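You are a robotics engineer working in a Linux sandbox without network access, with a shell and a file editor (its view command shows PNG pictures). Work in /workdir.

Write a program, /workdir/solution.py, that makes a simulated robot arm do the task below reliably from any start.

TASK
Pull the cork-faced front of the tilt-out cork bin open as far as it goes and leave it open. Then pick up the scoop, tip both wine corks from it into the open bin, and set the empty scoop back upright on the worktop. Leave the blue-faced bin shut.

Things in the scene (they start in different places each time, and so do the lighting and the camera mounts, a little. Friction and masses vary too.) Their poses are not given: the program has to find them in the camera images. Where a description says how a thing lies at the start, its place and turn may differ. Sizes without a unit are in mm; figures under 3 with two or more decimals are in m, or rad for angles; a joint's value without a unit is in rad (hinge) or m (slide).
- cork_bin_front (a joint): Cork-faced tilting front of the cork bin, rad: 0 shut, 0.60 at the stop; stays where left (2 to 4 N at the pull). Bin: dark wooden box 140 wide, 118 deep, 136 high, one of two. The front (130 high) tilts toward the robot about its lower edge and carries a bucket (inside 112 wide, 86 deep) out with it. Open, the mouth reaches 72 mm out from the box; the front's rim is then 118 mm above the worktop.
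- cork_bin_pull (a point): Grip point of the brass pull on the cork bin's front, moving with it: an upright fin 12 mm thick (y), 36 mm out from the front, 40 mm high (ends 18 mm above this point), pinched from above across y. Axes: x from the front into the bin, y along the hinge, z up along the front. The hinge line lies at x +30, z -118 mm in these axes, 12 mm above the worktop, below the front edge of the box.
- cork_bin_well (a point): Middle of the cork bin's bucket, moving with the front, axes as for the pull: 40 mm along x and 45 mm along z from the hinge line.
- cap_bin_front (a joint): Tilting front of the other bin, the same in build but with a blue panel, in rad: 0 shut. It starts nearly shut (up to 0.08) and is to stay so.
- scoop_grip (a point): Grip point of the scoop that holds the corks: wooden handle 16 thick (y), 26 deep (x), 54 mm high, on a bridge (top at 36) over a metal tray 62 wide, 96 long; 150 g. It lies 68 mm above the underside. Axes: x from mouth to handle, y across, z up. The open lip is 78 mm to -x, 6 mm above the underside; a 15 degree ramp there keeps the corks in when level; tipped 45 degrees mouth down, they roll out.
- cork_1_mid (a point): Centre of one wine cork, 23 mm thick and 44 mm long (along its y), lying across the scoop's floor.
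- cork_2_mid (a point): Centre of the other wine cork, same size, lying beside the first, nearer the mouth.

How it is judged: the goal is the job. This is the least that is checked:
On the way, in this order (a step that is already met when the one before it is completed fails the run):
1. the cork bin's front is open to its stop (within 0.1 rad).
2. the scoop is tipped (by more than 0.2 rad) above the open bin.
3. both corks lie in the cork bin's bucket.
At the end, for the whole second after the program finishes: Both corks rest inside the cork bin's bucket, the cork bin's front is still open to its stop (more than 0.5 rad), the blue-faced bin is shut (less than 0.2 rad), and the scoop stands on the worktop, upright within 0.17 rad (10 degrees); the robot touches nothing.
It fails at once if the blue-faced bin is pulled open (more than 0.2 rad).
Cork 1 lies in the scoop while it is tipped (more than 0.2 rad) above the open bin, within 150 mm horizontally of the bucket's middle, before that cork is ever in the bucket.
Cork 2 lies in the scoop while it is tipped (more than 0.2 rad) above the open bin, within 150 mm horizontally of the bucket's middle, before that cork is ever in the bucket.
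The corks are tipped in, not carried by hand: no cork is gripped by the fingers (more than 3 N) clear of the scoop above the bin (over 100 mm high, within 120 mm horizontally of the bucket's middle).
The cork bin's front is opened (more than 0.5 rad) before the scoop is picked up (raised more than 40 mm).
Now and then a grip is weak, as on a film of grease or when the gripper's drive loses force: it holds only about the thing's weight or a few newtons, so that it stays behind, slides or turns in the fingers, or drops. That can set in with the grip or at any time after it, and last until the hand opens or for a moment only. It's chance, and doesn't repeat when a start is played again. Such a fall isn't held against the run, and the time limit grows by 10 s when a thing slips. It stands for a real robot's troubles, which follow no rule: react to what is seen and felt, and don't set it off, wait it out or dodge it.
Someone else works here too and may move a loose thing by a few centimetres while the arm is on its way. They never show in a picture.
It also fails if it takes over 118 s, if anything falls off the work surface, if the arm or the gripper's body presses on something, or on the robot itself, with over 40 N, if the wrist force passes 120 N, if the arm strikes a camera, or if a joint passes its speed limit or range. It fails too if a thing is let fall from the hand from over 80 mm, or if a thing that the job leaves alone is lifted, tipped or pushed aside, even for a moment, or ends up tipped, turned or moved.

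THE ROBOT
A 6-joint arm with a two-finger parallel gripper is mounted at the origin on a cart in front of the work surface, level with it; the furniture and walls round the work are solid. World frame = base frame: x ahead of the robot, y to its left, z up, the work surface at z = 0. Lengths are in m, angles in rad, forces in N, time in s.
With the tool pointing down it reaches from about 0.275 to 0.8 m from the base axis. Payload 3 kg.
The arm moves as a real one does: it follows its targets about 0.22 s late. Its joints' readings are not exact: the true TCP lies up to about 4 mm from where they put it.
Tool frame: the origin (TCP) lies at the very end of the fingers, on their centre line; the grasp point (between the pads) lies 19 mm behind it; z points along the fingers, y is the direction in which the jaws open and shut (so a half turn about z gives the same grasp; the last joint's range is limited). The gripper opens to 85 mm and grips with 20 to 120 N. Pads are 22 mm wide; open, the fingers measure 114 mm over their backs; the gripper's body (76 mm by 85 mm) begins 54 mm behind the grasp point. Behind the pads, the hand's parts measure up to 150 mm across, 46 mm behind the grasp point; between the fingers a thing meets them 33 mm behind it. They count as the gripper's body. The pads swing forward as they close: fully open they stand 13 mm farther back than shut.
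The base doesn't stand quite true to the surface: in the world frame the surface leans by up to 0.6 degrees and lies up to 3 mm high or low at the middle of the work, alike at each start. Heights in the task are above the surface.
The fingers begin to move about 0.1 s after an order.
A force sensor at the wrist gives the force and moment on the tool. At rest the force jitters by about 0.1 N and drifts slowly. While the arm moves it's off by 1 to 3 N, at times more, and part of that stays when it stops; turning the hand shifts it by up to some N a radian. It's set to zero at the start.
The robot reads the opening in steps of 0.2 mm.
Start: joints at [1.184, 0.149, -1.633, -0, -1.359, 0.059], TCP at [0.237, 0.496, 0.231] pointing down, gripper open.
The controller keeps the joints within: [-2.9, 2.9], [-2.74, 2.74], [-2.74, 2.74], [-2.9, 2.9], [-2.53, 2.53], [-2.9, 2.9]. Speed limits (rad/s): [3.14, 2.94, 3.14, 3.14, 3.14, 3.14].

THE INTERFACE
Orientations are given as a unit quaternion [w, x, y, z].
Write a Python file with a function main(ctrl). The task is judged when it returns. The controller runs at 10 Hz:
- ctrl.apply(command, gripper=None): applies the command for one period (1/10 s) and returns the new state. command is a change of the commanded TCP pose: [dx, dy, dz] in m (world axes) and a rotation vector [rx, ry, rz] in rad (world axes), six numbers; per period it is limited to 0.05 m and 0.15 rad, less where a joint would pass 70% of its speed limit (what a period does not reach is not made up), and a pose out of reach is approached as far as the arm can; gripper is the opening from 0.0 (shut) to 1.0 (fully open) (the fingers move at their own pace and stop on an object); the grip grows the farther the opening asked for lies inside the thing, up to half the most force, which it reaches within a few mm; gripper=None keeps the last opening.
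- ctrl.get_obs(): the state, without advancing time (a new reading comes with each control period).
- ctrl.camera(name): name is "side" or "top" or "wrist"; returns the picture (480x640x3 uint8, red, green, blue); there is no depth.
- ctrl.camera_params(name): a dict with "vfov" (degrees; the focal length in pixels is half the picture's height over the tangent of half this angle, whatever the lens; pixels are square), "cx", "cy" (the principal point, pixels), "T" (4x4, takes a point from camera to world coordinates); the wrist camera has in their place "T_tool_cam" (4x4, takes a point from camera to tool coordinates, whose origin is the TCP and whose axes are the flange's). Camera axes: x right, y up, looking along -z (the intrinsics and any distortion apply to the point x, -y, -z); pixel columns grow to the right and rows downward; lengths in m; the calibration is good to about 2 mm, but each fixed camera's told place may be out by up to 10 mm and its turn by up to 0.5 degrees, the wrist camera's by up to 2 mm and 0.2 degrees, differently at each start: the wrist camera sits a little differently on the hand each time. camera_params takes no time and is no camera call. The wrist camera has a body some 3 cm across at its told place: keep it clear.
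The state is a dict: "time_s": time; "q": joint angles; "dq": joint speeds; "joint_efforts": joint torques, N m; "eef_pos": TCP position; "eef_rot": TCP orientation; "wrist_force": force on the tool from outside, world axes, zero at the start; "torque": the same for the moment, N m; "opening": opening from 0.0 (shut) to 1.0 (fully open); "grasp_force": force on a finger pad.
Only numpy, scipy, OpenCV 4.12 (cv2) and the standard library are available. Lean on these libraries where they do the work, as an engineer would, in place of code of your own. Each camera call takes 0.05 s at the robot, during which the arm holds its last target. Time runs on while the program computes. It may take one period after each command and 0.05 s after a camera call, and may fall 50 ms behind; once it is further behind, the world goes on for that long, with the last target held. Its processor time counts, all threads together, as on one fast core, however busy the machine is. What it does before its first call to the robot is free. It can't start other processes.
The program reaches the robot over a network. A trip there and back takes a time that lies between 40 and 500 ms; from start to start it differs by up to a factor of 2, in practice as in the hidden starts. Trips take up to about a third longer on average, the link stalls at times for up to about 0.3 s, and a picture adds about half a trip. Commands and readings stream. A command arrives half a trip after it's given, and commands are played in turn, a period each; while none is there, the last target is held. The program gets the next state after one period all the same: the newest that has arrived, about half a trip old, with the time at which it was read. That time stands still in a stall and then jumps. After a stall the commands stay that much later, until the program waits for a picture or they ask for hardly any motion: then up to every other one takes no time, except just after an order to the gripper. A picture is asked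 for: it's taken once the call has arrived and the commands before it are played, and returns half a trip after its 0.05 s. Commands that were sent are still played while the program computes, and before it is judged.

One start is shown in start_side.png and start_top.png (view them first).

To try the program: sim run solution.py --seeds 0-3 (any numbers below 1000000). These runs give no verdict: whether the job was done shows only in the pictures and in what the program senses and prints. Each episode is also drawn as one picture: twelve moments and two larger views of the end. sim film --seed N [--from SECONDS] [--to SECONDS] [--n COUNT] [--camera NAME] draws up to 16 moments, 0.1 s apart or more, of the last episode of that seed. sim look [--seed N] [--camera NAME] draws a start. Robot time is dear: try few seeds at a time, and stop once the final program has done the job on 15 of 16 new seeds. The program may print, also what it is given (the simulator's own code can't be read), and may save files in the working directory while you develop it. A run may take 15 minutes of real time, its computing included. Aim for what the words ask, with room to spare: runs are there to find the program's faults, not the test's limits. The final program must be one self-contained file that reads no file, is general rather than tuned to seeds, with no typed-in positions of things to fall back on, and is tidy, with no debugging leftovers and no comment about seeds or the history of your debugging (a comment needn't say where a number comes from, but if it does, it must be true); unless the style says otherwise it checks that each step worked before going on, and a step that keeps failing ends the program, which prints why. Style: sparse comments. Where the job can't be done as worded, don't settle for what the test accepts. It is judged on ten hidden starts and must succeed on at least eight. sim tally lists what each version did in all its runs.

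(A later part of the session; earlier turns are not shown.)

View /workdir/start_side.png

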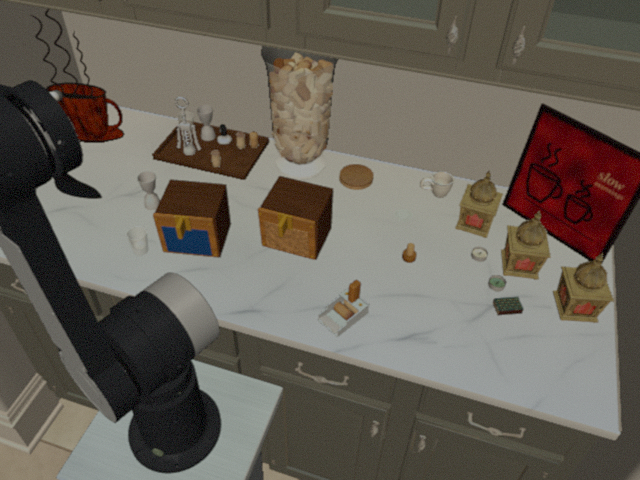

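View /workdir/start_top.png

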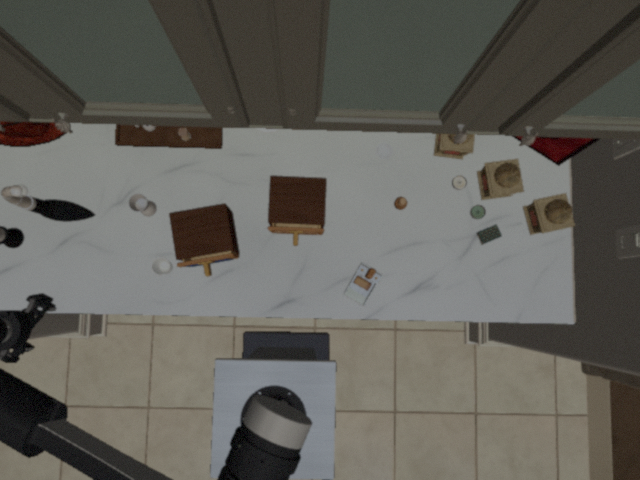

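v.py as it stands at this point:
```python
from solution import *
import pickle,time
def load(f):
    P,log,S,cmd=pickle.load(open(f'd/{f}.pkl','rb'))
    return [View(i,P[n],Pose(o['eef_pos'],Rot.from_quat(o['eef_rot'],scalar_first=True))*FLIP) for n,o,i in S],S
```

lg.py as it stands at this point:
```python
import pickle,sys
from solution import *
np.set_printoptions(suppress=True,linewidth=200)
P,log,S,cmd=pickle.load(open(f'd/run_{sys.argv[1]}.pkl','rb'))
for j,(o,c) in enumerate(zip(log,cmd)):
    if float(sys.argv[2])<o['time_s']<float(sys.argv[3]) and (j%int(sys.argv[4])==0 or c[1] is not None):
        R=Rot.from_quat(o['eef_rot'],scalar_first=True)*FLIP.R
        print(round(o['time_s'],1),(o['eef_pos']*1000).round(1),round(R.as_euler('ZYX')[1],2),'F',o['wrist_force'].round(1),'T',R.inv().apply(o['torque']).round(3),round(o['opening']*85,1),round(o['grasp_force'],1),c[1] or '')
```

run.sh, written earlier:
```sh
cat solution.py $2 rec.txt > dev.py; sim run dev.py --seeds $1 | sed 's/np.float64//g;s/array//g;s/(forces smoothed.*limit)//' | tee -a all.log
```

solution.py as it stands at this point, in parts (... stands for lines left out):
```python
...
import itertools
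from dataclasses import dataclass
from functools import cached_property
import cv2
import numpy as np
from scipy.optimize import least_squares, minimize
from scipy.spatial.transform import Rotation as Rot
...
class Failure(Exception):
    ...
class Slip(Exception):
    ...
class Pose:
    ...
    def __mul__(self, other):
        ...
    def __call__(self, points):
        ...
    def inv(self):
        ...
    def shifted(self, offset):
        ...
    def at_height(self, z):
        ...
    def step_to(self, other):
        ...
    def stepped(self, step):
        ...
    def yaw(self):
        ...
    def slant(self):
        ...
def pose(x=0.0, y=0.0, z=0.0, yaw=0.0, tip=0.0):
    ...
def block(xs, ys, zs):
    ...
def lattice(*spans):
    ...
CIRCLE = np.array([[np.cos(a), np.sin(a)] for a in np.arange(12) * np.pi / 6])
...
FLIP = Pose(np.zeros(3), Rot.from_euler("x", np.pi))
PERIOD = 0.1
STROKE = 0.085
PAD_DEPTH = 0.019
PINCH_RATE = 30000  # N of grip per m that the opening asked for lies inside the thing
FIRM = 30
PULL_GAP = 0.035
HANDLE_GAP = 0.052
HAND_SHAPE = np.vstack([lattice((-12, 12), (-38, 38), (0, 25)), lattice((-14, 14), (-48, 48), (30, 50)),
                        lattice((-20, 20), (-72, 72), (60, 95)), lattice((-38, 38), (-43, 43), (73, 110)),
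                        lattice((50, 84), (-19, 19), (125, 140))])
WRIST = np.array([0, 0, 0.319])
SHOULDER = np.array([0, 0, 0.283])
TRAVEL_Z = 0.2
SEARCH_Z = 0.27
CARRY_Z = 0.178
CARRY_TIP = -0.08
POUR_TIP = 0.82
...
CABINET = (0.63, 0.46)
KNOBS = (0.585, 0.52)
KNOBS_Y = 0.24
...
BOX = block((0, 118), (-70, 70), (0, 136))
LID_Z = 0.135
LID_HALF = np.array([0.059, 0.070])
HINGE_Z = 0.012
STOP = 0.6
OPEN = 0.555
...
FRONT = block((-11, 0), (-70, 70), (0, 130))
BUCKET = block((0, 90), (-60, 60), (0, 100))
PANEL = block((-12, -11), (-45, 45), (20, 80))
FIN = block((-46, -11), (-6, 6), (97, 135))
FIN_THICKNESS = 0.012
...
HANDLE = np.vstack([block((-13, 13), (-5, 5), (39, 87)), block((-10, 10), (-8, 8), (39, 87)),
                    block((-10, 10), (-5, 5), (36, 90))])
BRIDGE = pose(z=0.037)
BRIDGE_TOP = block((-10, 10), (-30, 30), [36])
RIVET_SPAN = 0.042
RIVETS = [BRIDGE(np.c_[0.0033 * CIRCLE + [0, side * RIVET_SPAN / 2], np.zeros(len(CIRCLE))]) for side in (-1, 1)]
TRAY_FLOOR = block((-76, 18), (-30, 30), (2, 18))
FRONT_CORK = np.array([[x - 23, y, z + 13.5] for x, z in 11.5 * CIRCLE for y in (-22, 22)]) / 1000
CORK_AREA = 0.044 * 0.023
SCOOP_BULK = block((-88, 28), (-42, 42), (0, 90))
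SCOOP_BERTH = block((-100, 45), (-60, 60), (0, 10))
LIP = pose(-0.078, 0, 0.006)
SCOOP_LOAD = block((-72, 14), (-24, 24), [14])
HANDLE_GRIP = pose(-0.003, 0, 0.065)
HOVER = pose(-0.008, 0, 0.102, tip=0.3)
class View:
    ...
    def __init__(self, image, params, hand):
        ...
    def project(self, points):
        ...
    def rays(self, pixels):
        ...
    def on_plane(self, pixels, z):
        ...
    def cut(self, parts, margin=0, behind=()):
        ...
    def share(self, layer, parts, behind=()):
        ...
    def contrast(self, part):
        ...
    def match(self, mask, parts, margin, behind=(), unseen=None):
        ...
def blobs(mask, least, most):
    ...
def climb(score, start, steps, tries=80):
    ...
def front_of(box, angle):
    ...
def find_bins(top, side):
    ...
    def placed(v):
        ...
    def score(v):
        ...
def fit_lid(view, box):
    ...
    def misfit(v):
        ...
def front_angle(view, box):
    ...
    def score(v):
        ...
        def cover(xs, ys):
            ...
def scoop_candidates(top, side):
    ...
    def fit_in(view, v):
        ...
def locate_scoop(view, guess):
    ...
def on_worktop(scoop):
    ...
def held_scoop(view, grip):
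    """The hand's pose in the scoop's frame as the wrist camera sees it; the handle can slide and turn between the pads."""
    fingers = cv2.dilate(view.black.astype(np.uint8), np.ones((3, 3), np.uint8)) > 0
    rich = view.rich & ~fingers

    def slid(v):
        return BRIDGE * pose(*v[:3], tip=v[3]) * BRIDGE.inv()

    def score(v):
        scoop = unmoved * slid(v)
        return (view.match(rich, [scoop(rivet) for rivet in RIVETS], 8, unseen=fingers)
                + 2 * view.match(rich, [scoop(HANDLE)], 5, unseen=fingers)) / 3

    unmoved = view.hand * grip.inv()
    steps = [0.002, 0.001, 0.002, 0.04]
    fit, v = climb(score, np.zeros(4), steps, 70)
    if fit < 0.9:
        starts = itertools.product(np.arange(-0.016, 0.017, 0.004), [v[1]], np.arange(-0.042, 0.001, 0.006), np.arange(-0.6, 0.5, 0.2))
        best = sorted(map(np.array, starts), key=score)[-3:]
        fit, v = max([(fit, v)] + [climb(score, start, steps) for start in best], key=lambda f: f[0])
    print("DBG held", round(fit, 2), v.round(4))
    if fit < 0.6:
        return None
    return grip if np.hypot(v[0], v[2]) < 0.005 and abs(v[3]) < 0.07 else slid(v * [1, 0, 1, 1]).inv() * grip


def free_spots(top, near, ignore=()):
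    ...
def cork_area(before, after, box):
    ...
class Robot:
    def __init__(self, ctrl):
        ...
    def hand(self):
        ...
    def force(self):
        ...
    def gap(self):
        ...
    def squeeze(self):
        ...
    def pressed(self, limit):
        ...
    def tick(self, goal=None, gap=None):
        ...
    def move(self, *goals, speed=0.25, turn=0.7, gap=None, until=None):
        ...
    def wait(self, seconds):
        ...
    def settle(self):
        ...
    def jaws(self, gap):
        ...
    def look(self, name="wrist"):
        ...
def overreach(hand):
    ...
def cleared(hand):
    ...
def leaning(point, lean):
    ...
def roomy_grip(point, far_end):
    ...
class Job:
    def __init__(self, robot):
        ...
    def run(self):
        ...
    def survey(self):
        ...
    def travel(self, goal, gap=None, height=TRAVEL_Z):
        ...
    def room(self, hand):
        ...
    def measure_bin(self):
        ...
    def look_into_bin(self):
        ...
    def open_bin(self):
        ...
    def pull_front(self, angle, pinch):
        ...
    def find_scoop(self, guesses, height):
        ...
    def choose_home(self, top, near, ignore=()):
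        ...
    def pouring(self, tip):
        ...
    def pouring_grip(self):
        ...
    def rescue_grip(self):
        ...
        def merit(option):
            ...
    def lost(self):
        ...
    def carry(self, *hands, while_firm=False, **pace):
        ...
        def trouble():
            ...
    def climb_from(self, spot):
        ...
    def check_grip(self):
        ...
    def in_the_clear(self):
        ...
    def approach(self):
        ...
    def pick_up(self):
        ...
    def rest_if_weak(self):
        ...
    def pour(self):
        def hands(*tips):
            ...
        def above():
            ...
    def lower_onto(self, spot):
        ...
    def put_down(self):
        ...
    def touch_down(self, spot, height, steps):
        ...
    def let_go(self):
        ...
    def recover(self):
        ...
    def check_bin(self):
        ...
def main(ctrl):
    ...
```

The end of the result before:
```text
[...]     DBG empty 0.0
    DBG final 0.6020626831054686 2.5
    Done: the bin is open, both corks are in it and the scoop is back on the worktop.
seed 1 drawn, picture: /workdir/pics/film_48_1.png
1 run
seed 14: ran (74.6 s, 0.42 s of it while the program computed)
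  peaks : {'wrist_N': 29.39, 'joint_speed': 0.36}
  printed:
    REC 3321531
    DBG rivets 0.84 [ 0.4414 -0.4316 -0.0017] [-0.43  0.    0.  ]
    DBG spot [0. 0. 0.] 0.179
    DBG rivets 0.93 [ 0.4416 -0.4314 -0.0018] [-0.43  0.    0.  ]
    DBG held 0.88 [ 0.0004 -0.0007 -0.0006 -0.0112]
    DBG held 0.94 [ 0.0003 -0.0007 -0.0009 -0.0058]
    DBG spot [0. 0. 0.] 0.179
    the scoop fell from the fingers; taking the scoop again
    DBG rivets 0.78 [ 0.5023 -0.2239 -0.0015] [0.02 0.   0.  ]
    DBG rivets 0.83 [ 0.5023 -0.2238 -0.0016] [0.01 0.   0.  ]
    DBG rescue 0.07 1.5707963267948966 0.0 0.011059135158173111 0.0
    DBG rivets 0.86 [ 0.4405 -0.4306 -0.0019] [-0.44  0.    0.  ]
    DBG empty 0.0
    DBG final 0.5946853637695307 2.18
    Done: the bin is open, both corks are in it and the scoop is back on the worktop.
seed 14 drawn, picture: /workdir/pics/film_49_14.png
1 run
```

```bash
cd /workdir; cp solution.py dbg.py; sed -i '/print("DBG/d' solution.py; cat > sweep.py <<'E'
from solution import *
def fk(q):
    R=np.eye(3);Rs=[]
    for a,s,x in zip('zyyzyz',(1,1,-1,1,-1,1),q):
        R=R@cv2.Rodrigues(np.array([0,a=='y',a=='z'])*s*x*1.)[0];Rs.append(R)
    return np.array([0,0,.283])+.0181*Rs[0][:,1]+.3768*Rs[1][:,2]+.5043*Rs[2][:,2]-.0504*Rs[3][:,1]+.3186*Rs[4][:,2],R@np.diag([-1,-1,1])
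def ik(h,q):
    M=(h*FLIP).R.as_matrix()
    def f(q):p,R=fk(q);return np.r_[p-h.p,.3*(R-M).ravel()]
    return least_squares(f,q,method='lm').x
for x,y,yaw in itertools.product((.40,.57),(-.17,0,.26),(-.25,.25)):
    j=Job(None);j.box=b=pose(x,y,0,yaw);g=roomy_grip(pose(-.034,0,.121),front_of(b,STOP));o=[]
    for path in([cleared(front_of(b,0)*g*pose(z=.045))]+[front_of(b,a)*g for a in np.linspace(0,.625,8)]+[front_of(b,.625)*g*pose(z=.05),b*pose(-.095,0,.2,tip=.35)],[cleared(j.pouring(t)*j.pouring_grip) for t in np.linspace(-.08,POUR_TIP,15)]):
        q=np.array([0,-.2,-2,0,-1.3,0]);Q=[]
        for h in path:q=ik(h,q);Q.append(q)
        Q=np.array(Q);o+=[Q[:,2].min(),Q[:,4].max()]
    print(x,y,yaw,np.round(o,2),'dq',abs(np.diff(Q,axis=0)).max().round(2),'over',round(overreach(front_of(b,0)*g),3),round(overreach(j.pouring(.18)*j.pouring_grip),3))
E
python3 sweep.py; cat solution.py
```

```text
0.4 -0.17 -0.25 [-2.57 -0.84 -2.54 -0.67] dq 0.08 over 0.0 0.0
0.4 -0.17 0.25 [-2.5  -0.9  -2.35 -1.01] dq 0.11 over 0.0 0.0
0.4 0 -0.25 [-2.67 -0.92 -2.63 -0.87] dq 0.08 over 0.0 0.0
0.4 0 0.25 [-2.64 -0.92 -2.55 -0.84] dq 0.08 over 0.0 0.0
0.4 0.26 -0.25 [-2.43 -0.9  -2.33 -1.04] dq 0.09 over 0.0 0.0
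0.4 0.26 0.25 [-2.63 -0.66 -2.54 -0.66] dq 0.12 over 0.0 0.0
0.57 -0.17 -0.25 [-2.5  -0.25 -2.31 -0.21] dq 0.09 over 0.0 0.007
0.57 -0.17 0.25 [-2.23 -0.67 -2.08 -0.75] dq 0.13 over 0.0 0.009
0.57 0 -0.25 [-2.57 -0.38 -2.42 -0.39] dq 0.22 over 0.0 0.0
0.57 0 0.25 [-2.47 -0.42 -2.26 -0.44] dq 0.17 over 0.0 0.0
0.57 0.26 -0.25 [-2.2  -0.71 -2.1  -0.81] dq 0.13 over 0.0 0.039
0.57 0.26 0.25 [-2.45 -0.29 -2.29 -0.28] dq 0.29 over 0.0 0.0
"""Open the cork bin, tip the corks from the scoop into it, and put the scoop back."""
import itertools
from dataclasses import dataclass
from functools import cached_property

import cv2
import numpy as np
from scipy.optimize import least_squares, minimize
from scipy.spatial.transform import Rotation as Rot

cv2.setNumThreads(1)


class Failure(Exception):
    pass


class Slip(Exception):
    pass


@dataclass
class Pose:
    p: np.ndarray
    R: Rot

    def __mul__(self, other):
        return Pose(self(other.p), self.R * other.R)

    def __call__(self, points):
        return np.asarray(points) @ self.R.as_matrix().T + self.p

    def inv(self):
        return Pose(-self.R.inv().apply(self.p), self.R.inv())

    def shifted(self, offset):
        return Pose(self.p + offset, self.R)

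    def at_height(self, z):
        return Pose(np.r_[self.p[:2], z], self.R)

    def step_to(self, other):
        return np.r_[other.p - self.p, (other.R * self.R.inv()).as_rotvec()]

    def stepped(self, step):
        return Pose(self.p + step[:3], Rot.from_rotvec(step[3:]) * self.R)

    @property
    def yaw(self):
        y = self.R.apply([0, 1, 0])
        return np.arctan2(-y[0], y[1])

    @property
    def slant(self):
        return np.arccos(np.clip(self.R.as_matrix()[2, 2], -1, 1))


def pose(x=0.0, y=0.0, z=0.0, yaw=0.0, tip=0.0):
    """A positive tip leans the frame's z axis toward its -x."""
    return Pose(np.array([x, y, z], float), Rot.from_euler("ZY", [yaw, -tip]))


def block(xs, ys, zs):
    return np.array(list(itertools.product(xs, ys, zs))) / 1000


def lattice(*spans):
    return block(*[np.linspace(low, high, int((high - low) / 12) + 2) for low, high in spans])


CIRCLE = np.array([[np.cos(a), np.sin(a)] for a in np.arange(12) * np.pi / 6])

# The hand frame is the tool frame turned over: z runs from the TCP up to the wrist, x to the camera.
FLIP = Pose(np.zeros(3), Rot.from_euler("x", np.pi))
PERIOD = 0.1
STROKE = 0.085
PAD_DEPTH = 0.019
PINCH_RATE = 30000  # N of grip per m that the opening asked for lies inside the thing
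FIRM = 30
PULL_GAP = 0.035
HANDLE_GAP = 0.052
HAND_SHAPE = np.vstack([lattice((-12, 12), (-38, 38), (0, 25)), lattice((-14, 14), (-48, 48), (30, 50)),
                        lattice((-20, 20), (-72, 72), (60, 95)), lattice((-38, 38), (-43, 43), (73, 110)),
                        lattice((50, 84), (-19, 19), (125, 140))])
WRIST = np.array([0, 0, 0.319])
SHOULDER = np.array([0, 0, 0.283])
TRAVEL_Z = 0.2
SEARCH_Z = 0.27
CARRY_Z = 0.178
CARRY_TIP = -0.08
POUR_TIP = 0.82
# Keep-out for the wrist: lower front edge (x, z) of the wall cabinets, and of their knobs off to the sides.
CABINET = (0.63, 0.46)
KNOBS = (0.585, 0.52)
KNOBS_Y = 0.24

# Bin frame: on the worktop below the middle of the hinge, x into the box.
BOX = block((0, 118), (-70, 70), (0, 136))
LID_Z = 0.135
LID_HALF = np.array([0.059, 0.070])
HINGE_Z = 0.012
STOP = 0.6
OPEN = 0.555
# Front frame: on the hinge.
FRONT = block((-11, 0), (-70, 70), (0, 130))
BUCKET = block((0, 90), (-60, 60), (0, 100))
PANEL = block((-12, -11), (-45, 45), (20, 80))
FIN = block((-46, -11), (-6, 6), (97, 135))
FIN_THICKNESS = 0.012

# Scoop frame: on the underside below the handle, x from mouth to handle.
HANDLE = np.vstack([block((-13, 13), (-5, 5), (39, 87)), block((-10, 10), (-8, 8), (39, 87)),
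                    block((-10, 10), (-5, 5), (36, 90))])
BRIDGE = pose(z=0.037)
BRIDGE_TOP = block((-10, 10), (-30, 30), [36])
RIVET_SPAN = 0.042
RIVETS = [BRIDGE(np.c_[0.0033 * CIRCLE + [0, side * RIVET_SPAN / 2], np.zeros(len(CIRCLE))]) for side in (-1, 1)]
TRAY_FLOOR = block((-76, 18), (-30, 30), (2, 18))
FRONT_CORK = np.array([[x - 23, y, z + 13.5] for x, z in 11.5 * CIRCLE for y in (-22, 22)]) / 1000
CORK_AREA = 0.044 * 0.023
SCOOP_BULK = block((-88, 28), (-42, 42), (0, 90))
SCOOP_BERTH = block((-100, 45), (-60, 60), (0, 10))
LIP = pose(-0.078, 0, 0.006)
SCOOP_LOAD = block((-72, 14), (-24, 24), [14])
HANDLE_GRIP = pose(-0.003, 0, 0.065)
HOVER = pose(-0.008, 0, 0.102, tip=0.3)


class View:
    """One picture with its camera geometry and colour masks."""

    def __init__(self, image, params, hand):
        self.hand = hand
        T = np.array(params["T"] if "T" in params else params["T_tool_cam"])
        self.camera = Pose(T[:3, 3], Rot.from_matrix(T[:3, :3])) * FLIP
        if "T" not in params:
            self.camera = hand * FLIP * self.camera
        self.to_camera = self.camera.inv()
        self.focal = image.shape[0] / 2 / np.tan(np.radians(params["vfov"]) / 2)
        self.centre = np.array([params["cx"], params["cy"]])

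        rgb = cv2.GaussianBlur(image.astype(np.float32) / 255, (0, 0), 0.9)
        rgb = np.maximum(rgb - np.float32(0.8 * np.percentile(rgb[::4, ::4].mean(2), 0.5)), 0)
        some = rgb[::6, ::6].reshape(-1, 3)
        pale = some[some.min(1) > 0.75 * some.max(1)]
        white = np.median(pale[pale[:, 1] >= np.percentile(pale[:, 1], 70)], axis=0)
        hue, sat, self.value = cv2.split(cv2.cvtColor(rgb / white, cv2.COLOR_RGB2HSV))
        self.sat = sat
        lit = self.value > 0.11
        self.warm = lit & (sat > 0.23) & ((hue < 60) | (hue > 345))
        self.rich = self.warm & (sat > 0.38)
        self.black = ~self.warm & (self.value < 0.3)
        self.blue = lit & (sat > 0.25) & (hue > 195) & (hue < 250)

    def project(self, points):
        seen = self.to_camera(points)
        return seen[..., :2] / seen[..., 2:] * self.focal + self.centre

    def rays(self, pixels):
        flat = (np.reshape(pixels, (-1, 2)) - self.centre) / self.focal
        return self.camera.R.apply(np.c_[flat, np.ones(len(flat))])

    def on_plane(self, pixels, z):
        rays = self.rays(pixels)
        return self.camera.p + rays * (z - self.camera.p[2]) / rays[:, 2:]

    def cut(self, parts, margin=0, behind=()):
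        """The silhouette of some convex parts, and the window of the picture it is drawn in."""
        corners = [self.project(part) for part in parts]
        every, size = np.vstack(corners), np.array(self.value.shape[::-1])
        low = np.clip(every.min(0) - margin, 0, size - 1).astype(int)
        high = np.clip(every.max(0) + margin + 2, low + 1, size).astype(int)
        drawn = np.zeros((high - low)[::-1], np.uint8)
        for shade, shapes in ((255, corners), (0, map(self.project, behind))):
            for points in shapes:
                cv2.fillConvexPoly(drawn, cv2.convexHull(np.int32((points - low) * 16)), shade, cv2.LINE_AA, 4)
        return drawn.astype(np.float32) / 255, np.s_[low[1]:high[1], low[0]:high[0]]

    def share(self, layer, parts, behind=()):
        drawn, window = self.cut(parts, 0, behind)
        return float((drawn * layer[window]).sum() / max(drawn.sum(), 1))

    def contrast(self, part):
        """How much of a part's outline lies on edges in the picture."""
        drawn, window = self.cut([part], 3)
        outline, edges = (cv2.morphologyEx(layer, cv2.MORPH_GRADIENT, np.ones((3, 3), np.uint8))
                          for layer in (drawn, np.log(self.value[window] + 0.05) - self.sat[window]))
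        return float((outline * np.minimum(edges / 0.25, 1)).sum() / max(outline.sum(), 1))

    def match(self, mask, parts, margin, behind=(), unseen=None):
        """Intersection over union of the parts' silhouette and the mask close to it."""
        drawn, window = self.cut(parts, margin, behind)
        near = cv2.dilate(drawn, np.ones((2 * margin + 1,) * 2, np.uint8))
        if unseen is not None:
            drawn[unseen[window]] = 0
        both = (drawn * mask[window]).sum()
        return float(both / max(drawn.sum() + (near * mask[window]).sum() - both, 1))


def blobs(mask, least, most):
    _, _, stats, centres = cv2.connectedComponentsWithStats(mask.astype(np.uint8))
    return [(c, s[4]) for c, s in zip(centres[1:], stats[1:]) if least <= s[4] <= most]


def climb(score, start, steps, tries=80):
    simplex = np.vstack([start, start + np.diag(steps)])
    best = minimize(lambda v: -score(v), start, method="Nelder-Mead",
                    options={"initial_simplex": simplex, "maxfev": tries})
    return -best.fun, best.x


def front_of(box, angle):
    return box * pose(z=HINGE_Z, tip=angle)


def find_bins(top, side):
    """Rough poses of the cork bin and the blue bin."""
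    cell, coloured = 0.005, top.warm | top.blue
    grid = np.stack(np.meshgrid(np.arange(0.25, 0.75, cell), np.arange(-0.6, 0.6, cell), [LID_Z], indexing="ij"), -1)[:, :, 0]
    plan = cv2.remap(top.warm.astype(np.float32), top.project(grid).astype(np.float32), None, cv2.INTER_LINEAR)
    filled = sum(weight * cv2.blur(plan, (n, n), borderType=cv2.BORDER_CONSTANT) for weight, n in ((1, 23), (0.2, 31)))

    def placed(v):
        return pose(v[0], v[1], 0, v[2]) * pose(-LID_HALF[0])

    def score(v):
        box = placed(v)
        front = front_of(box, 0.04)
        return top.match(coloured, [box(BOX), front(FRONT), front(FIN)], 5)

    found = []
    while filled.max() > 0.8 and len(found) < 5:
        row, col = np.unravel_index(filled.argmax(), filled.shape)
        cv2.circle(filled, (int(col), int(row)), int(0.12 / cell), 0, -1)
        fits = [climb(score, np.r_[grid[row, col, :2], yaw], [0.01, 0.01, 0.1]) for yaw in (-0.5, -0.17, 0.17, 0.5)]
        found.append(max(fits, key=lambda f: f[0] - (abs(f[1][2]) > 0.9)))
    boxes = [placed(v) for fit, v in sorted(found, key=lambda f: -f[0])[:2] if fit > 0.65]
    if len(boxes) < 2:
        return None
    blue = [side.share(side.blue, [front_of(box, 0.04)(PANEL)]) for box in boxes]
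    if abs(blue[0] - blue[1]) < 0.15:
        return None
    return [boxes[i] for i in np.argsort(blue)]


def fit_lid(view, box):
    """The bin's pose from the outline of its lid in a wrist picture."""
    shade = view.share(view.value, [box(block((25, 95), (-45, 45), (135, 136)))])
    lid = view.warm & (view.value > 0.68 * shade) & (view.value < 1.38 * shade)
    lid = cv2.morphologyEx(cv2.medianBlur(lid.astype(np.uint8), 5), cv2.MORPH_OPEN, np.ones((15, 15), np.uint8))
    middle = box * pose(LID_HALF[0], 0, LID_Z)
    outlines = [c for c in cv2.findContours(lid, cv2.RETR_EXTERNAL, cv2.CHAIN_APPROX_NONE)[0]
                if cv2.pointPolygonTest(c, view.project(middle.p).tolist(), False) > 0]
    if not outlines:
        return None
    pixels = outlines[0][::3, 0]

    def misfit(v):
        local = pose(*v).inv()(view.on_plane(pixels, v[2]))
        out = np.abs(local[:, :2]) - LID_HALF + 0.0005
        # The front edge blends into the box's face, so it counts for less.
        weight = np.where((local[:, 0] < 0) & (out[:, 0] > out[:, 1]), 0.25, 1)
        return np.r_[out.max(1) * weight, 0.3 * (v[2] - LID_Z)]

    v = np.r_[middle.p, box.yaw]
    for scale in (0.005, 0.001):
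        v = least_squares(misfit, v, loss="cauchy", f_scale=scale, x_scale=[1, 1, 1, 15], max_nfev=30).x
    if np.mean(np.abs(misfit(v)) < 0.0015) < 0.4 or abs(v[2] - LID_Z) > 0.012:
        return None
    return pose(*v) * pose(-LID_HALF[0], 0, -LID_Z)


def front_angle(view, box):
    """The front's angle, from where the tip of its pull stands out against the worktop."""
    def score(v):
        front = front_of(box * pose(y=v[1]), v[0])

        def cover(xs, ys):
            return view.share(view.rich, [front(block(xs, ys, [134]))])

        around = cover((-55, -45), (-4, 4)) + cover((-45, -25), (7, 13)) / 2 + cover((-45, -25), (-13, -7)) / 2
        return cover((-45, -35), (-5, 5)) - around

    start = max(map(np.array, itertools.product(np.arange(0, 0.65, 0.03), [-0.003, 0, 0.003])), key=score)
    fit, v = climb(score, start, [0.015, 0.001], 40)
    return v[0] if fit > 0.5 else None


def scoop_candidates(top, side):
    """Rough poses of whatever looks like the scoop's handle and corks, best first."""
    def fit_in(view, v):
        scoop = pose(v[0], v[1], 0, v[2])
        return view.match(view.warm, [scoop(HANDLE), scoop(FRONT_CORK)], 5)

    found = []
    for centre, _ in blobs(cv2.dilate(top.warm.astype(np.uint8), np.ones((5, 5), np.uint8)), 150, 900):
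        spot = top.on_plane(centre, 0.04)[0]
        if spot[0] < 0.27 or np.hypot(*spot[:2]) > 0.8:
            continue
        starts = [np.r_[pose(*spot, yaw)([0.015, 0, 0])[:2], yaw] for yaw in np.arange(-1.2, 1.3, 0.3)]
        above, v = climb(lambda v: fit_in(top, v), max(starts, key=lambda v: fit_in(top, v)), [0.005, 0.005, 0.15], 50)
        beside, _ = climb(lambda xy: fit_in(side, np.r_[xy, v[2]]), v[:2], [0.01, 0.01], 30)
        found.append((above + beside, pose(v[0], v[1], 0, v[2])))
    found.sort(key=lambda f: -f[0])
    return [scoop for _, scoop in found]


def locate_scoop(view, guess):
    """The scoop's pose near a guess, from the two brass rivets on its bridge."""
    found = []
    for (left, area), (right, other) in itertools.permutations(blobs(view.rich, 15, 500), 2):
        width = 2 * np.sqrt(max(area, other) / np.pi)
        if not (4.8 < np.linalg.norm(left - right) / width < 8 and 0.6 < area / other < 1.67):
            continue
        ends = view.on_plane([left, right], 0)
        across = ends[0] - ends[1]
        middle = view.camera.p + (ends.mean(0) - view.camera.p) * RIVET_SPAN / np.linalg.norm(across)
        scoop = pose(*middle, np.arctan2(-across[0], across[1])) * BRIDGE.inv()
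        if np.cos(scoop.yaw - guess.yaw) < 0 or np.linalg.norm((scoop.p - guess.p)[:2]) > 0.2 or not -0.015 < scoop.p[2] < 0.16:
            continue
        if not on_worktop(scoop):
            turned = [scoop * BRIDGE * pose(tip=tip) * BRIDGE.inv() for tip in np.arange(-1.1, 1.11, 0.04)]
            scoop = max(turned, key=lambda s: view.contrast(s(HANDLE)) + view.share(view.warm, [s(HANDLE)])
                        - view.share(view.warm, [s(TRAY_FLOOR)], [s(HANDLE)]))
        fittings = [scoop(part) for part in [HANDLE] + RIVETS]
        found.append((view.share(view.warm, fittings) - view.share(view.sat > 0.23, [scoop(BRIDGE_TOP)], fittings), scoop))
    fit, scoop = max(found, key=lambda f: f[0], default=(0, None))
    return scoop if fit > 0.55 else None


def on_worktop(scoop):
    return scoop.p[2] < 0.015


def held_scoop(view, grip):
    """The hand's pose in the scoop's frame as the wrist camera sees it; the handle can slide and turn between the pads."""
< truncated lines 349-483 >
...         below = max(edge_z - z, 0)
            if below < radius:
                excess = max(excess, x + np.sqrt(radius ** 2 - below ** 2) - edge_x)
    return excess


def cleared(hand):
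    return hand.shifted([-overreach(hand), 0, 0])


def leaning(point, lean):
    return point * pose(tip=lean) * pose(z=-PAD_DEPTH)


def roomy_grip(point, far_end):
    """A grip leant away from the robot just enough to keep the wrist off the shoulder at the move's far end."""
    for lean in np.arange(0, -0.36, -0.05):
        if np.linalg.norm((far_end * leaning(point, lean))(WRIST) - SHOULDER) > 0.275:
            break
    return leaning(point, lean)


class Job:
    def __init__(self, robot):
        self.robot = robot
        self.box = self.blue = self.scoop = self.home = None
        self.grip = self.last_held = None
        self.empty_bucket = None
        self.loaded = True
        self.faltered = False

    def run(self):
        top, guesses = self.survey()
        self.empty_bucket = self.open_bin()
        self.find_scoop([guess * pose(y=aside) for aside in (0, 0.05, -0.05) for guess in guesses[:2]], TRAVEL_Z)
        self.choose_home(top, self.scoop, [guesses[0](SCOOP_BULK)])
        for _ in range(6):
            try:
                self.pick_up()
                if self.loaded and self.grip is self.pouring_grip:
                    self.pour()
                self.put_down()
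            except Slip as slip:
                print(f"{slip}; taking the scoop again")
                self.recover()
                continue
            if not self.loaded:
                return self.check_bin()
        raise Failure("the scoop was not emptied and put back in six tries")

    def survey(self):
        for _ in range(3):
            top, side = self.robot.look("top"), self.robot.look("side")
            bins, guesses = find_bins(top, side), scoop_candidates(top, side)
            if bins and guesses:
                self.box, self.blue = bins
                return top, guesses
        raise Failure("cannot find the two bins and the scoop")

    def travel(self, goal, gap=None, height=TRAVEL_Z):
        """Take the hand to a goal over everything on the worktop."""
        way = [cleared(end.at_height(height - 0.015)) for end in (self.robot.target, goal) if end.p[2] < height - 0.02]
        self.robot.move(*way, cleared(goal), speed=0.35, turn=0.9, gap=gap)

    def room(self, hand):
        """The least distance from the hand to the bins."""
        points, least = hand(HAND_SHAPE), np.inf
        for box, angle in ((self.box, STOP), (self.blue, 0.05)):
            front = front_of(box, angle)
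            for frame, part in ((box, BOX), (front, FRONT), (front, FIN), (front, BUCKET)):
                local = frame.inv()(points)
                least = min(least, np.maximum(part.min(0) - local, local - part.max(0)).max(1).min())
        return least

    def measure_bin(self):
        for back, tip in ((0.05, 0.3), (0.075, 0.45), (0.03, 0.3)):
            self.travel(self.box * pose(-back, 0, 0.22, tip=tip), 0.05)
            view = self.robot.look()
            box = fit_lid(view, self.box)
            self.box = box or self.box
            angle = box and front_angle(view, box)
            if angle is not None:
                return angle
        raise Failure("cannot make out the cork bin from close by")

    def look_into_bin(self):
        self.travel(self.box * pose(-0.095, 0, TRAVEL_Z, tip=0.35), 0.07)
        return self.robot.look()

    def open_bin(self):
        """Returns the view into the open bucket."""
        angle = self.measure_bin()
        for pinch in (9, 12, 15, 18):
            if angle < OPEN:
                self.pull_front(angle, pinch)
            view = self.look_into_bin()
            angle = front_angle(view, self.box)
            if angle is None:
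                angle = self.measure_bin()
            if angle >= OPEN:
                return view
        raise Failure(f"the cork bin's front stays at {angle:.2f} rad")

    def pull_front(self, angle, pinch):
        """Swing the front to its stop with a light pinch, so that the pads give before the wrist is overloaded."""
        robot, box = self.robot, self.box
        grip = roomy_grip(pose(-0.034, 0, 0.121), front_of(box, STOP))
        start = front_of(box, angle) * grip
        robot.move(cleared(start * pose(z=0.045)), gap=PULL_GAP)
        robot.settle()
        if robot.move(start, speed=0.06, until=robot.pressed(15)):
            robot.settle()
            gap = FIN_THICKNESS - pinch / PINCH_RATE
            robot.jaws(gap)
            for _ in range(3):
                lack = pinch - robot.squeeze
                if abs(lack) < 5:
                    break
                gap = np.clip(gap - lack / PINCH_RATE, FIN_THICKNESS - 0.0007, FIN_THICKNESS + 0.0003)
                robot.tick(gap=gap)
                robot.wait(0.8)
            arc = [front_of(box, a) * grip for a in np.linspace(angle, STOP + 0.025, 12)]
            robot.move(*arc, turn=0.22, until=robot.pressed(60))
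            robot.wait(0.4)
            robot.jaws(PULL_GAP)
        robot.move(robot.target * pose(z=0.05), speed=0.15)

    def find_scoop(self, guesses, height):
        for guess in guesses:
            self.travel(pose(*guess.p[:2], height, guess.yaw) * pose(-0.04, tip=0.3), STROKE, height)
            self.scoop = locate_scoop(self.robot.look(), guess)
            if self.scoop:
                return
        raise Failure("cannot find the scoop with its handle up")

    def choose_home(self, top, near, ignore=()):
        spots = (spot for spot in free_spots(top, near, ignore) if self.room(spot * self.pouring_grip) > 0.008)
        self.home = next(spots, near)

    def pouring(self, tip):
        """The scoop's pose with its lip just over the back of the bin's mouth."""
        return self.box * pose(-0.016, 0, 0.16 - 0.018 * tip, tip=tip) * LIP.inv()

    @cached_property
    def pouring_grip(self):
        grip = roomy_grip(HANDLE_GRIP, self.pouring(POUR_TIP))
        return leaning(HANDLE_GRIP, 0.08) if overreach(self.pouring(0.12) * grip) > 0 else grip

    def rescue_grip(self):
        """A grip for a scoop that is on, in or close beside a bin."""
        def merit(option):
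            z, turn, lean = option
            grip = leaning(pose(z=z, yaw=turn), lean)
            hand = self.scoop * grip
            cramped = max(0.25 - np.linalg.norm(hand(WRIST) - SHOULDER), 0)
            awkward = 0.1 * z + 0.001 * abs(turn) + 0.003 * abs(lean) + 0.004 * hand.slant
            return min(self.room(hand), 0.01) - overreach(hand.shifted([0, 0, 0.02])) - overreach(self.home * grip) - cramped - awkward

        usual = self.scoop * self.pouring_grip
        if self.scoop.slant < 0.15 and self.room(usual) > 0.003 and overreach(usual) < 0.01:
            return self.pouring_grip
        turns = (0, np.pi / 2, -np.pi / 2) if on_worktop(self.scoop) else (0,)
        z, turn, lean = max(itertools.product((0.07, 0.08, 0.09), turns, np.linspace(-0.75, 0.75, 11)), key=merit)
        grip = leaning(pose(z=z, yaw=turn), lean)
        if self.room(self.scoop * grip) < 0 or overreach(self.scoop * grip) > 0.01:
            raise Failure("the scoop lies where the hand cannot get at it")
        return grip

    def lost(self):
        return self.robot.gap < 0.011

    def carry(self, *hands, while_firm=False, **pace):
        """Move with the scoop in the hand, feeling for a weak grip, a drop or a collision."""
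        robot = self.robot
        jammed = robot.pressed(60)

        def trouble():
            if self.lost():
                raise Slip("the scoop fell from the fingers")
            if jammed():
                raise Failure("the scoop is caught on something")
            if robot.squeeze > 1:
                self.last_held = robot.hand
            self.faltered |= robot.squeeze < FIRM
            return while_firm and self.faltered

        return robot.move(*hands, until=trouble, **pace)

    def climb_from(self, spot):
        """Hand poses from just above a spot up to carrying height, out from under the cabinets."""
        low = spot.shifted([0, 0, 0.02]) * self.grip
        out = low.shifted([-overreach(low.shifted([0, 0, 0.05])), 0, 0.012])
        high = pose(*spot.p[:2], CARRY_Z, spot.yaw, CARRY_TIP) * self.grip
        return [low, out, cleared(out.shifted([0, 0, 0.03])), cleared(high)]

    def check_grip(self):
        """Measure how the scoop lies in the hand; True if it has not moved there."""
        view = self.robot.look()
        if self.lost():
            raise Slip("the scoop slid out of the fingers")
        self.last_held = view.hand
        seen = held_scoop(view, self.grip) if abs(self.grip.yaw) < 0.1 else None
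        unmoved = seen is self.grip
        self.grip, self.faltered = seen or self.grip, False
        return unmoved

    def in_the_clear(self):
        return on_worktop(self.scoop) and self.room(self.scoop * self.pouring_grip) > 0.003

    def approach(self):
        """Look again from above the scoop until it is where it was last seen."""
        for _ in range(4):
            expected = self.scoop
            if self.in_the_clear():
                self.robot.move(expected * HOVER, gap=HANDLE_GAP)
                self.scoop = locate_scoop(self.robot.look(), expected)
            else:
                self.scoop = None
            if self.scoop is None:
                self.find_scoop([expected * pose(y=aside) for aside in (0, 0.05, -0.05)],
                                TRAVEL_Z if on_worktop(expected) else SEARCH_Z)
            if np.linalg.norm(self.scoop.p - expected.p) < 0.01:
                return
        raise Failure("the scoop does not stay in one place")

    def pick_up(self):
        robot = self.robot
        self.approach()
        plain = self.in_the_clear()
        self.grip = self.pouring_grip if plain else self.rescue_grip()
        hand = self.last_held = self.scoop * self.grip
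        if not plain or robot.target.p[2] > TRAVEL_Z - 0.02:
            self.travel(hand * pose(z=0.05), HANDLE_GAP, max(robot.target.p[2], TRAVEL_Z))
        if not robot.move(hand * pose(z=0.012), hand, speed=0.07, until=robot.pressed(12)):
            robot.move(hand * pose(z=0.05))
            raise Slip("the fingers met something on the way down")
        robot.settle()
        robot.jaws(0)
        if self.lost() or robot.gap > (0.019 if plain else 0.032):
            raise Slip("the fingers missed the handle")
        self.carry(self.climb_from(self.scoop)[0], speed=0.08)
        if plain and not (self.check_grip() and robot.squeeze > FIRM):
            self.touch_down(self.scoop, 0.002, 2)
            raise Slip("the grip is weak")
        if not self.carry(*self.climb_from(self.scoop)[1:], speed=0.25 if plain else 0.1, while_firm=plain):
            self.lower_onto(self.scoop)
            raise Slip("the grip gave way while lifting")

    def rest_if_weak(self):
        """Over the bin a weak grip is renewed by standing the scoop on the lid, if the cabinets leave room."""
        spot = self.box * pose(0.045, 0, LID_Z)
        if self.robot.squeeze < FIRM and overreach(spot * self.grip) < 0.01:
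            self.touch_down(spot, 0.003, 6)
            raise Slip("the grip gave way over the bin")

    def pour(self):
        def hands(*tips):
            return [cleared(self.pouring(tip) * self.grip) for tip in tips]

        def above():
            return cleared(self.pouring(CARRY_TIP).at_height(CARRY_Z) * self.grip)

        if self.faltered:
            self.check_grip()
            self.carry(self.climb_from(self.scoop)[-1])
        self.carry(above())
        self.check_grip()
        self.rest_if_weak()
        self.carry(*hands(*np.linspace(0, 0.4, 8)), turn=0.35, speed=0.1)
        self.carry(*hands(*np.linspace(0.4, POUR_TIP, 6)), turn=0.6)
        self.robot.wait(0.5)
        self.choose_home(self.robot.look("top"), self.home)
        if self.faltered or self.robot.squeeze < FIRM:
            self.check_grip()
        self.carry(*hands(*np.linspace(POUR_TIP, 0.3, 6)), above())
        if self.faltered:
            self.check_grip()
            self.carry(above())
            self.rest_if_weak()

    def lower_onto(self, spot):
        self.carry(self.climb_from(spot)[2])
        sure = self.check_grip() and self.grip is self.pouring_grip
        low, out = self.climb_from(spot)[:2]
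        self.carry(out, low, speed=0.15)
        if not self.touch_down(spot, 0.0005 if sure else 0.005, 14):
            raise Failure("the scoop does not meet the worktop")

    def put_down(self):
        self.carry(self.climb_from(self.home)[-1])
        self.lower_onto(self.home)
        self.let_go()
        self.robot.move(self.home * HOVER, speed=0.15, turn=0.9)
        view = self.robot.look()
        self.scoop = locate_scoop(view, self.home)
        if self.scoop is None or not on_worktop(self.scoop):
            raise Slip("the scoop is not standing where it was put")
        share = view.share(view.warm, [self.scoop(SCOOP_LOAD)], [self.scoop(HANDLE * [1.15, 1.2, 1]), self.scoop(BRIDGE_TOP)])
        self.loaded = share > 0.025

    def touch_down(self, spot, height, steps):
        """Lower the scoop to a height above a spot, then in small steps until the surface takes its weight."""
        robot = self.robot
        robot.settle()
        hanging = robot.force[2]
        robot.move(spot.shifted([0, 0, height]) * self.grip, speed=0.03, until=robot.pressed(5))
        for _ in range(steps):
            robot.wait(0.7)
            self.last_held = robot.hand
            if robot.force[2] - hanging > 1.2 or self.lost():
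                return True
            robot.tick(robot.target.shifted([0, 0, -0.0015]))
        return robot.squeeze < FIRM

    def let_go(self):
        self.robot.jaws(HANDLE_GAP)
        self.robot.move(self.robot.target * pose(z=0.02 if abs(self.grip.yaw) < 0.1 else 0.05), speed=0.15)

    def recover(self):
        spot = self.last_held * self.grip.inv()
        if self.robot.hand.p[2] < 0.1 or not self.lost():
            self.let_go()
        low = spot.p[2] < 0.08 and self.room(spot * self.pouring_grip) > 0
        offsets = ((0, 0), (0, 0.06), (0, -0.06), (-0.06, 0), (0, 0.12), (0, -0.12))
        self.find_scoop([spot.shifted([x, y, 0]) for x, y in offsets], TRAVEL_Z if low else SEARCH_Z)

    def check_bin(self):
        view = self.look_into_bin()
        angle = front_angle(view, self.box)
        if angle is None or angle < OPEN:
            view = self.open_bin()
        seen = cork_area(self.empty_bucket, view, self.box)
        if seen < 1.3:
            raise Failure("the scoop is empty, but fewer than two corks show in the bucket")


def main(ctrl):
    try:
        Job(Robot(ctrl)).run()
        print("Done: the bin is open, both corks are in it and the scoop is back on the worktop.")
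    except Failure as failure:
        print(f"Stopped: {failure}.")
```

```bash
cd /workdir; python3 - <<'E'
s=open('dbg.py').read()
def rep(a,b):
    global s
    assert a in s,a
    s=s.replace(a,b)
rep("LID_Z = 0.135\n","LID_TOP = 0.136\nLID_Z = 0.132  # height of the lid's outline, below its rounded edge\n")
rep("pose(0.045, 0, LID_Z)","pose(0.045, 0, LID_TOP)")
rep("pose(-0.016, 0, 0.16 - 0.018 * tip, tip=tip)","pose(-0.012, 0, np.interp(tip, [CARRY_TIP, 0.35], [0.16, 0.147]), tip=tip)")
rep('''        self.carry(*hands(*np.linspace(0, 0.4, 8)), turn=0.35, speed=0.1)
        self.carry(*hands(*np.linspace(0.4, POUR_TIP, 6)), turn=0.6)
''','''        self.carry(*hands(*np.linspace(CARRY_TIP, POUR_TIP, 13)), turn=0.8)
''')
rep("pose(-0.034, 0, 0.121)","pose(-0.034, 0, 0.119)")
rep("def match(self, mask, parts, margin, behind=(), unseen=None)","def match(self, mask, parts, margin, unseen=None)");rep("self.cut(parts, margin, behind)","self.cut(parts, margin)")
rep("return [scoop for _, scoop in found]","return [scoop for _, scoop in found if np.cos(scoop.yaw) > 0]")
rep("handle and corks, best first","handle and corks with the mouth to the robot, best first")
rep('''    grid = np.stack(np.meshgrid(np.arange(0.25, 0.75, cell), np.arange(-0.6, 0.6, cell), [LID_Z], indexing="ij"), -1)[:, :, 0]
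''','''    xs, ys = np.mgrid[0.25:0.75:cell, -0.6:0.6:cell]
    grid = np.dstack([xs, ys, np.full_like(xs, LID_Z)])
''')
rep('''        if np.cos(scoop.yaw - guess.yaw) < 0 or np.linalg.norm((scoop.p - guess.p)[:2]) > 0.2 or not -0.015 < scoop.p[2] < 0.16:
''','''        near = np.linalg.norm((scoop.p - guess.p)[:2]) < 0.2 and -0.015 < scoop.p[2] < 0.16
        if not near or np.cos(scoop.yaw - guess.yaw) < 0:
''')
rep('''            return min(self.room(hand), 0.01) - overreach(hand.shifted([0, 0, 0.02])) - overreach(self.home * grip) - cramped - awkward
''','''            too_far = overreach(hand.shifted([0, 0, 0.02])) + overreach(self.home * grip)
            return min(self.room(hand), 0.01) - too_far - cramped - awkward
''')
rep('''"""The hand's pose in the scoop's frame as the wrist camera sees it; the handle can slide and turn between the pads."""''','''"""The hand's pose in the scoop's frame as the wrist camera sees it; `grip` itself if the scoop has not slid."""''')
rep("[v[1]], np.arange(-0.042","[v[1]],\n                                   np.arange(-0.042")
rep("FIRM = 30\n","FIRM = 30  # N on a pad\n")
rep("        rgb = cv2.GaussianBlur","        # Colours are taken relative to the picture's own black level and to the white of the worktop.\n        rgb = cv2.GaussianBlur")
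rep("def block(xs, ys, zs):\n",'def block(xs, ys, zs):\n    """Corner points in m, from spans in mm."""\n')
rep("class Failure(Exception):\n    pass",'class Failure(Exception):\n    """The job cannot go on."""');rep("class Slip(Exception):\n    pass",'class Slip(Exception):\n    """The scoop has to be found and gripped again."""')
rep("        if seen < 1.3:","        print(f\"{seen:.1f} corks' worth shows in the bucket\")\n        if seen < 1.3:")
open('solution.py','w').write(s);open('dbg.py','w').write(s)
E
python3 -c "
from v import *
import glob,io,contextlib
r=[]
for f in glob.glob('d/run_*'):
    V,S=load(f[2:-4])
    with contextlib.redirect_stdout(io.StringIO()): B=find_bins(V[0],V[1]);b=fit_lid(V[2],B[0]);r.append((front_angle(V[2],b),front_angle(V[3],b)))
print(np.sort(np.array(r).T).round(3))"
cat > mv.txt <<'E'


_ch = Job.choose_home
_w = []
def choose_home(self, *a):
    _ch(self, *a)
    if not _w: _w.append(1); self.scoop = self.scoop * pose(.015, .04, 0, .25)
Job.choose_home = choose_home
E
sh run.sh 8 mv.txt | grep -v "rivets -"; python3 lg.py 3319390 30 50 1 | grep -E ' -0\.[0-9]+ F.* 15\.[0-9] ' | grep -v -- '-0.0 F' | head -14
```

```text
[[-0.002 -0.002  0.004  0.013  0.031  0.034  0.035  0.036  0.039  0.041
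   0.044  0.048  0.056  0.062  0.062  0.07 ]
 [ 0.066  0.581  0.584  0.586  0.59   0.59   0.59   0.594  0.594  0.595
   0.595  0.595  0.595  0.598  0.598  0.599]]
seed 8: ran (59.42 s, 0.18 s of it while the program computed)
  peaks : {'wrist_N': 28.5, 'joint_speed': 0.56}
  printed:
    REC 3319390
    DBG bins [(0.86), (0.88)] [0.89 0.  ]
    DBG cands [((1.27), ([ 0.414, -0.29 ]), (0.47)), ((0.89), ([ 0.585, -0.287]), (2.43))]
    DBG lid [0.4685 0.2647 0.1362 0.0974] 1.0
    DBG front 0.91 [ 0.031  -0.0008]
    DBG pinch 0.0117 0.012 12.6 [-6.9 -9.7 18.1]
    DBG front 0.87 [ 5.86e-01 -4.00e-04]
    DBG rivets 0.85 [ 0.4156 -0.2813 -0.001 ] [0.33 0.   0.  ]
    DBG spot [0. 0. 0.] 0.109
    DBG rivets 0.89 [ 0.4155 -0.2815 -0.0009] [0.33 0.   0.  ]
    DBG rivets 0.92 [ 0.4158 -0.2808 -0.0007] [0.33 0.   0.  ]
    DBG held 0.95 [-0.0004  0.0003 -0.0003 -0.0101]
    DBG held 0.95 [-0.0004  0.0003 -0.0002 -0.0109]
    DBG spot [0. 0. 0.] 0.109
    DBG held 0.96 [-0.0003  0.0002  0.0001 -0.0136]
    DBG touch 0.0464 -0.2
    DBG touch 0.046 19.0
    DBG rivets 0.87 [ 4.156e-01 -2.811e-01 -2.000e-04] [0.33 0.   0.  ]
    DBG empty 0.0
    DBG front 0.87 [ 5.865e-01 -4.000e-04]
    DBG final 0.5865032958984375 1.86
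    1.9 corks' worth shows in the bucket
    Done: the bin is open, both corks are in it and the scoop is back on the worktop.
seed 8 drawn, picture: /workdir/pics/film_50_8.png
1 run
38.1 [470.  266.4 198.2] -0.01 F [ 0.1  0.7 -1.2] T [-0.01  -0.025 -0.008] 15.2 58.4 
38.2 [466.7 266.  201.1] -0.09 F [-0.  -0.1 -3. ] T [-0.002  0.067 -0.   ] 15.2 58.5 
38.3 [463.7 265.4 203.4] -0.15 F [-0.8  0.7 -1.9] T [ 0.004  0.127 -0.005] 15.2 58.5 
38.4 [458.7 264.4 206.7] -0.24 F [ 0.6  0.6 -2. ] T [ 0.012  0.213 -0.002] 15.2 58.5 
38.5 [455.1 263.5 209.1] -0.3 F [ 1.3  1.5 -3.2] T [ 0.017  0.271 -0.012] 15.2 58.5 
38.6 [449.7 262.3 212.9] -0.39 F [-0.3  0.6 -1.3] T [ 0.01   0.389 -0.009] 15.2 58.5 
38.7 [445.3 261.3 216.2] -0.46 F [ 0.2  0.5 -2.4] T [ 0.004  0.431 -0.005] 15.2 61.1 
38.8 [439.7 260.1 219.8] -0.54 F [ 1.   0.3 -1.5] T [ 0.006  0.483 -0.016] 15.2 61.2 
38.9 [435.7 259.3 222.1] -0.6 F [ 0.  -0.6 -2. ] T [0.001 0.548 0.003] 15.2 61.2 
39.0 [429.2 258.4 225.2] -0.68 F [-0.7  0.  -1.6] T [ 0.006  0.63  -0.01 ] 15.2 61.2 
39.1 [425.8 258.4 226.7] -0.73 F [ 0.3  0.7 -2. ] T [ 0.006  0.672 -0.004] 15.2 61.2 
39.2 [421.7 258.9 228.3] -0.77 F [-0.5  0.6 -2.3] T [ 0.004  0.696 -0.007] 15.2 61.2 
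40.0 [419.8 260.1 233.8] -0.82 F [-0.2  0.5 -2.3] T [0.012 0.712 0.01 ] 15.2 61.2 
40.1 [419.8 260.1 233.9] -0.82 F [-0.2  0.4 -2.3] T [ 0.002  0.719 -0.007] 15.2 61.2
```

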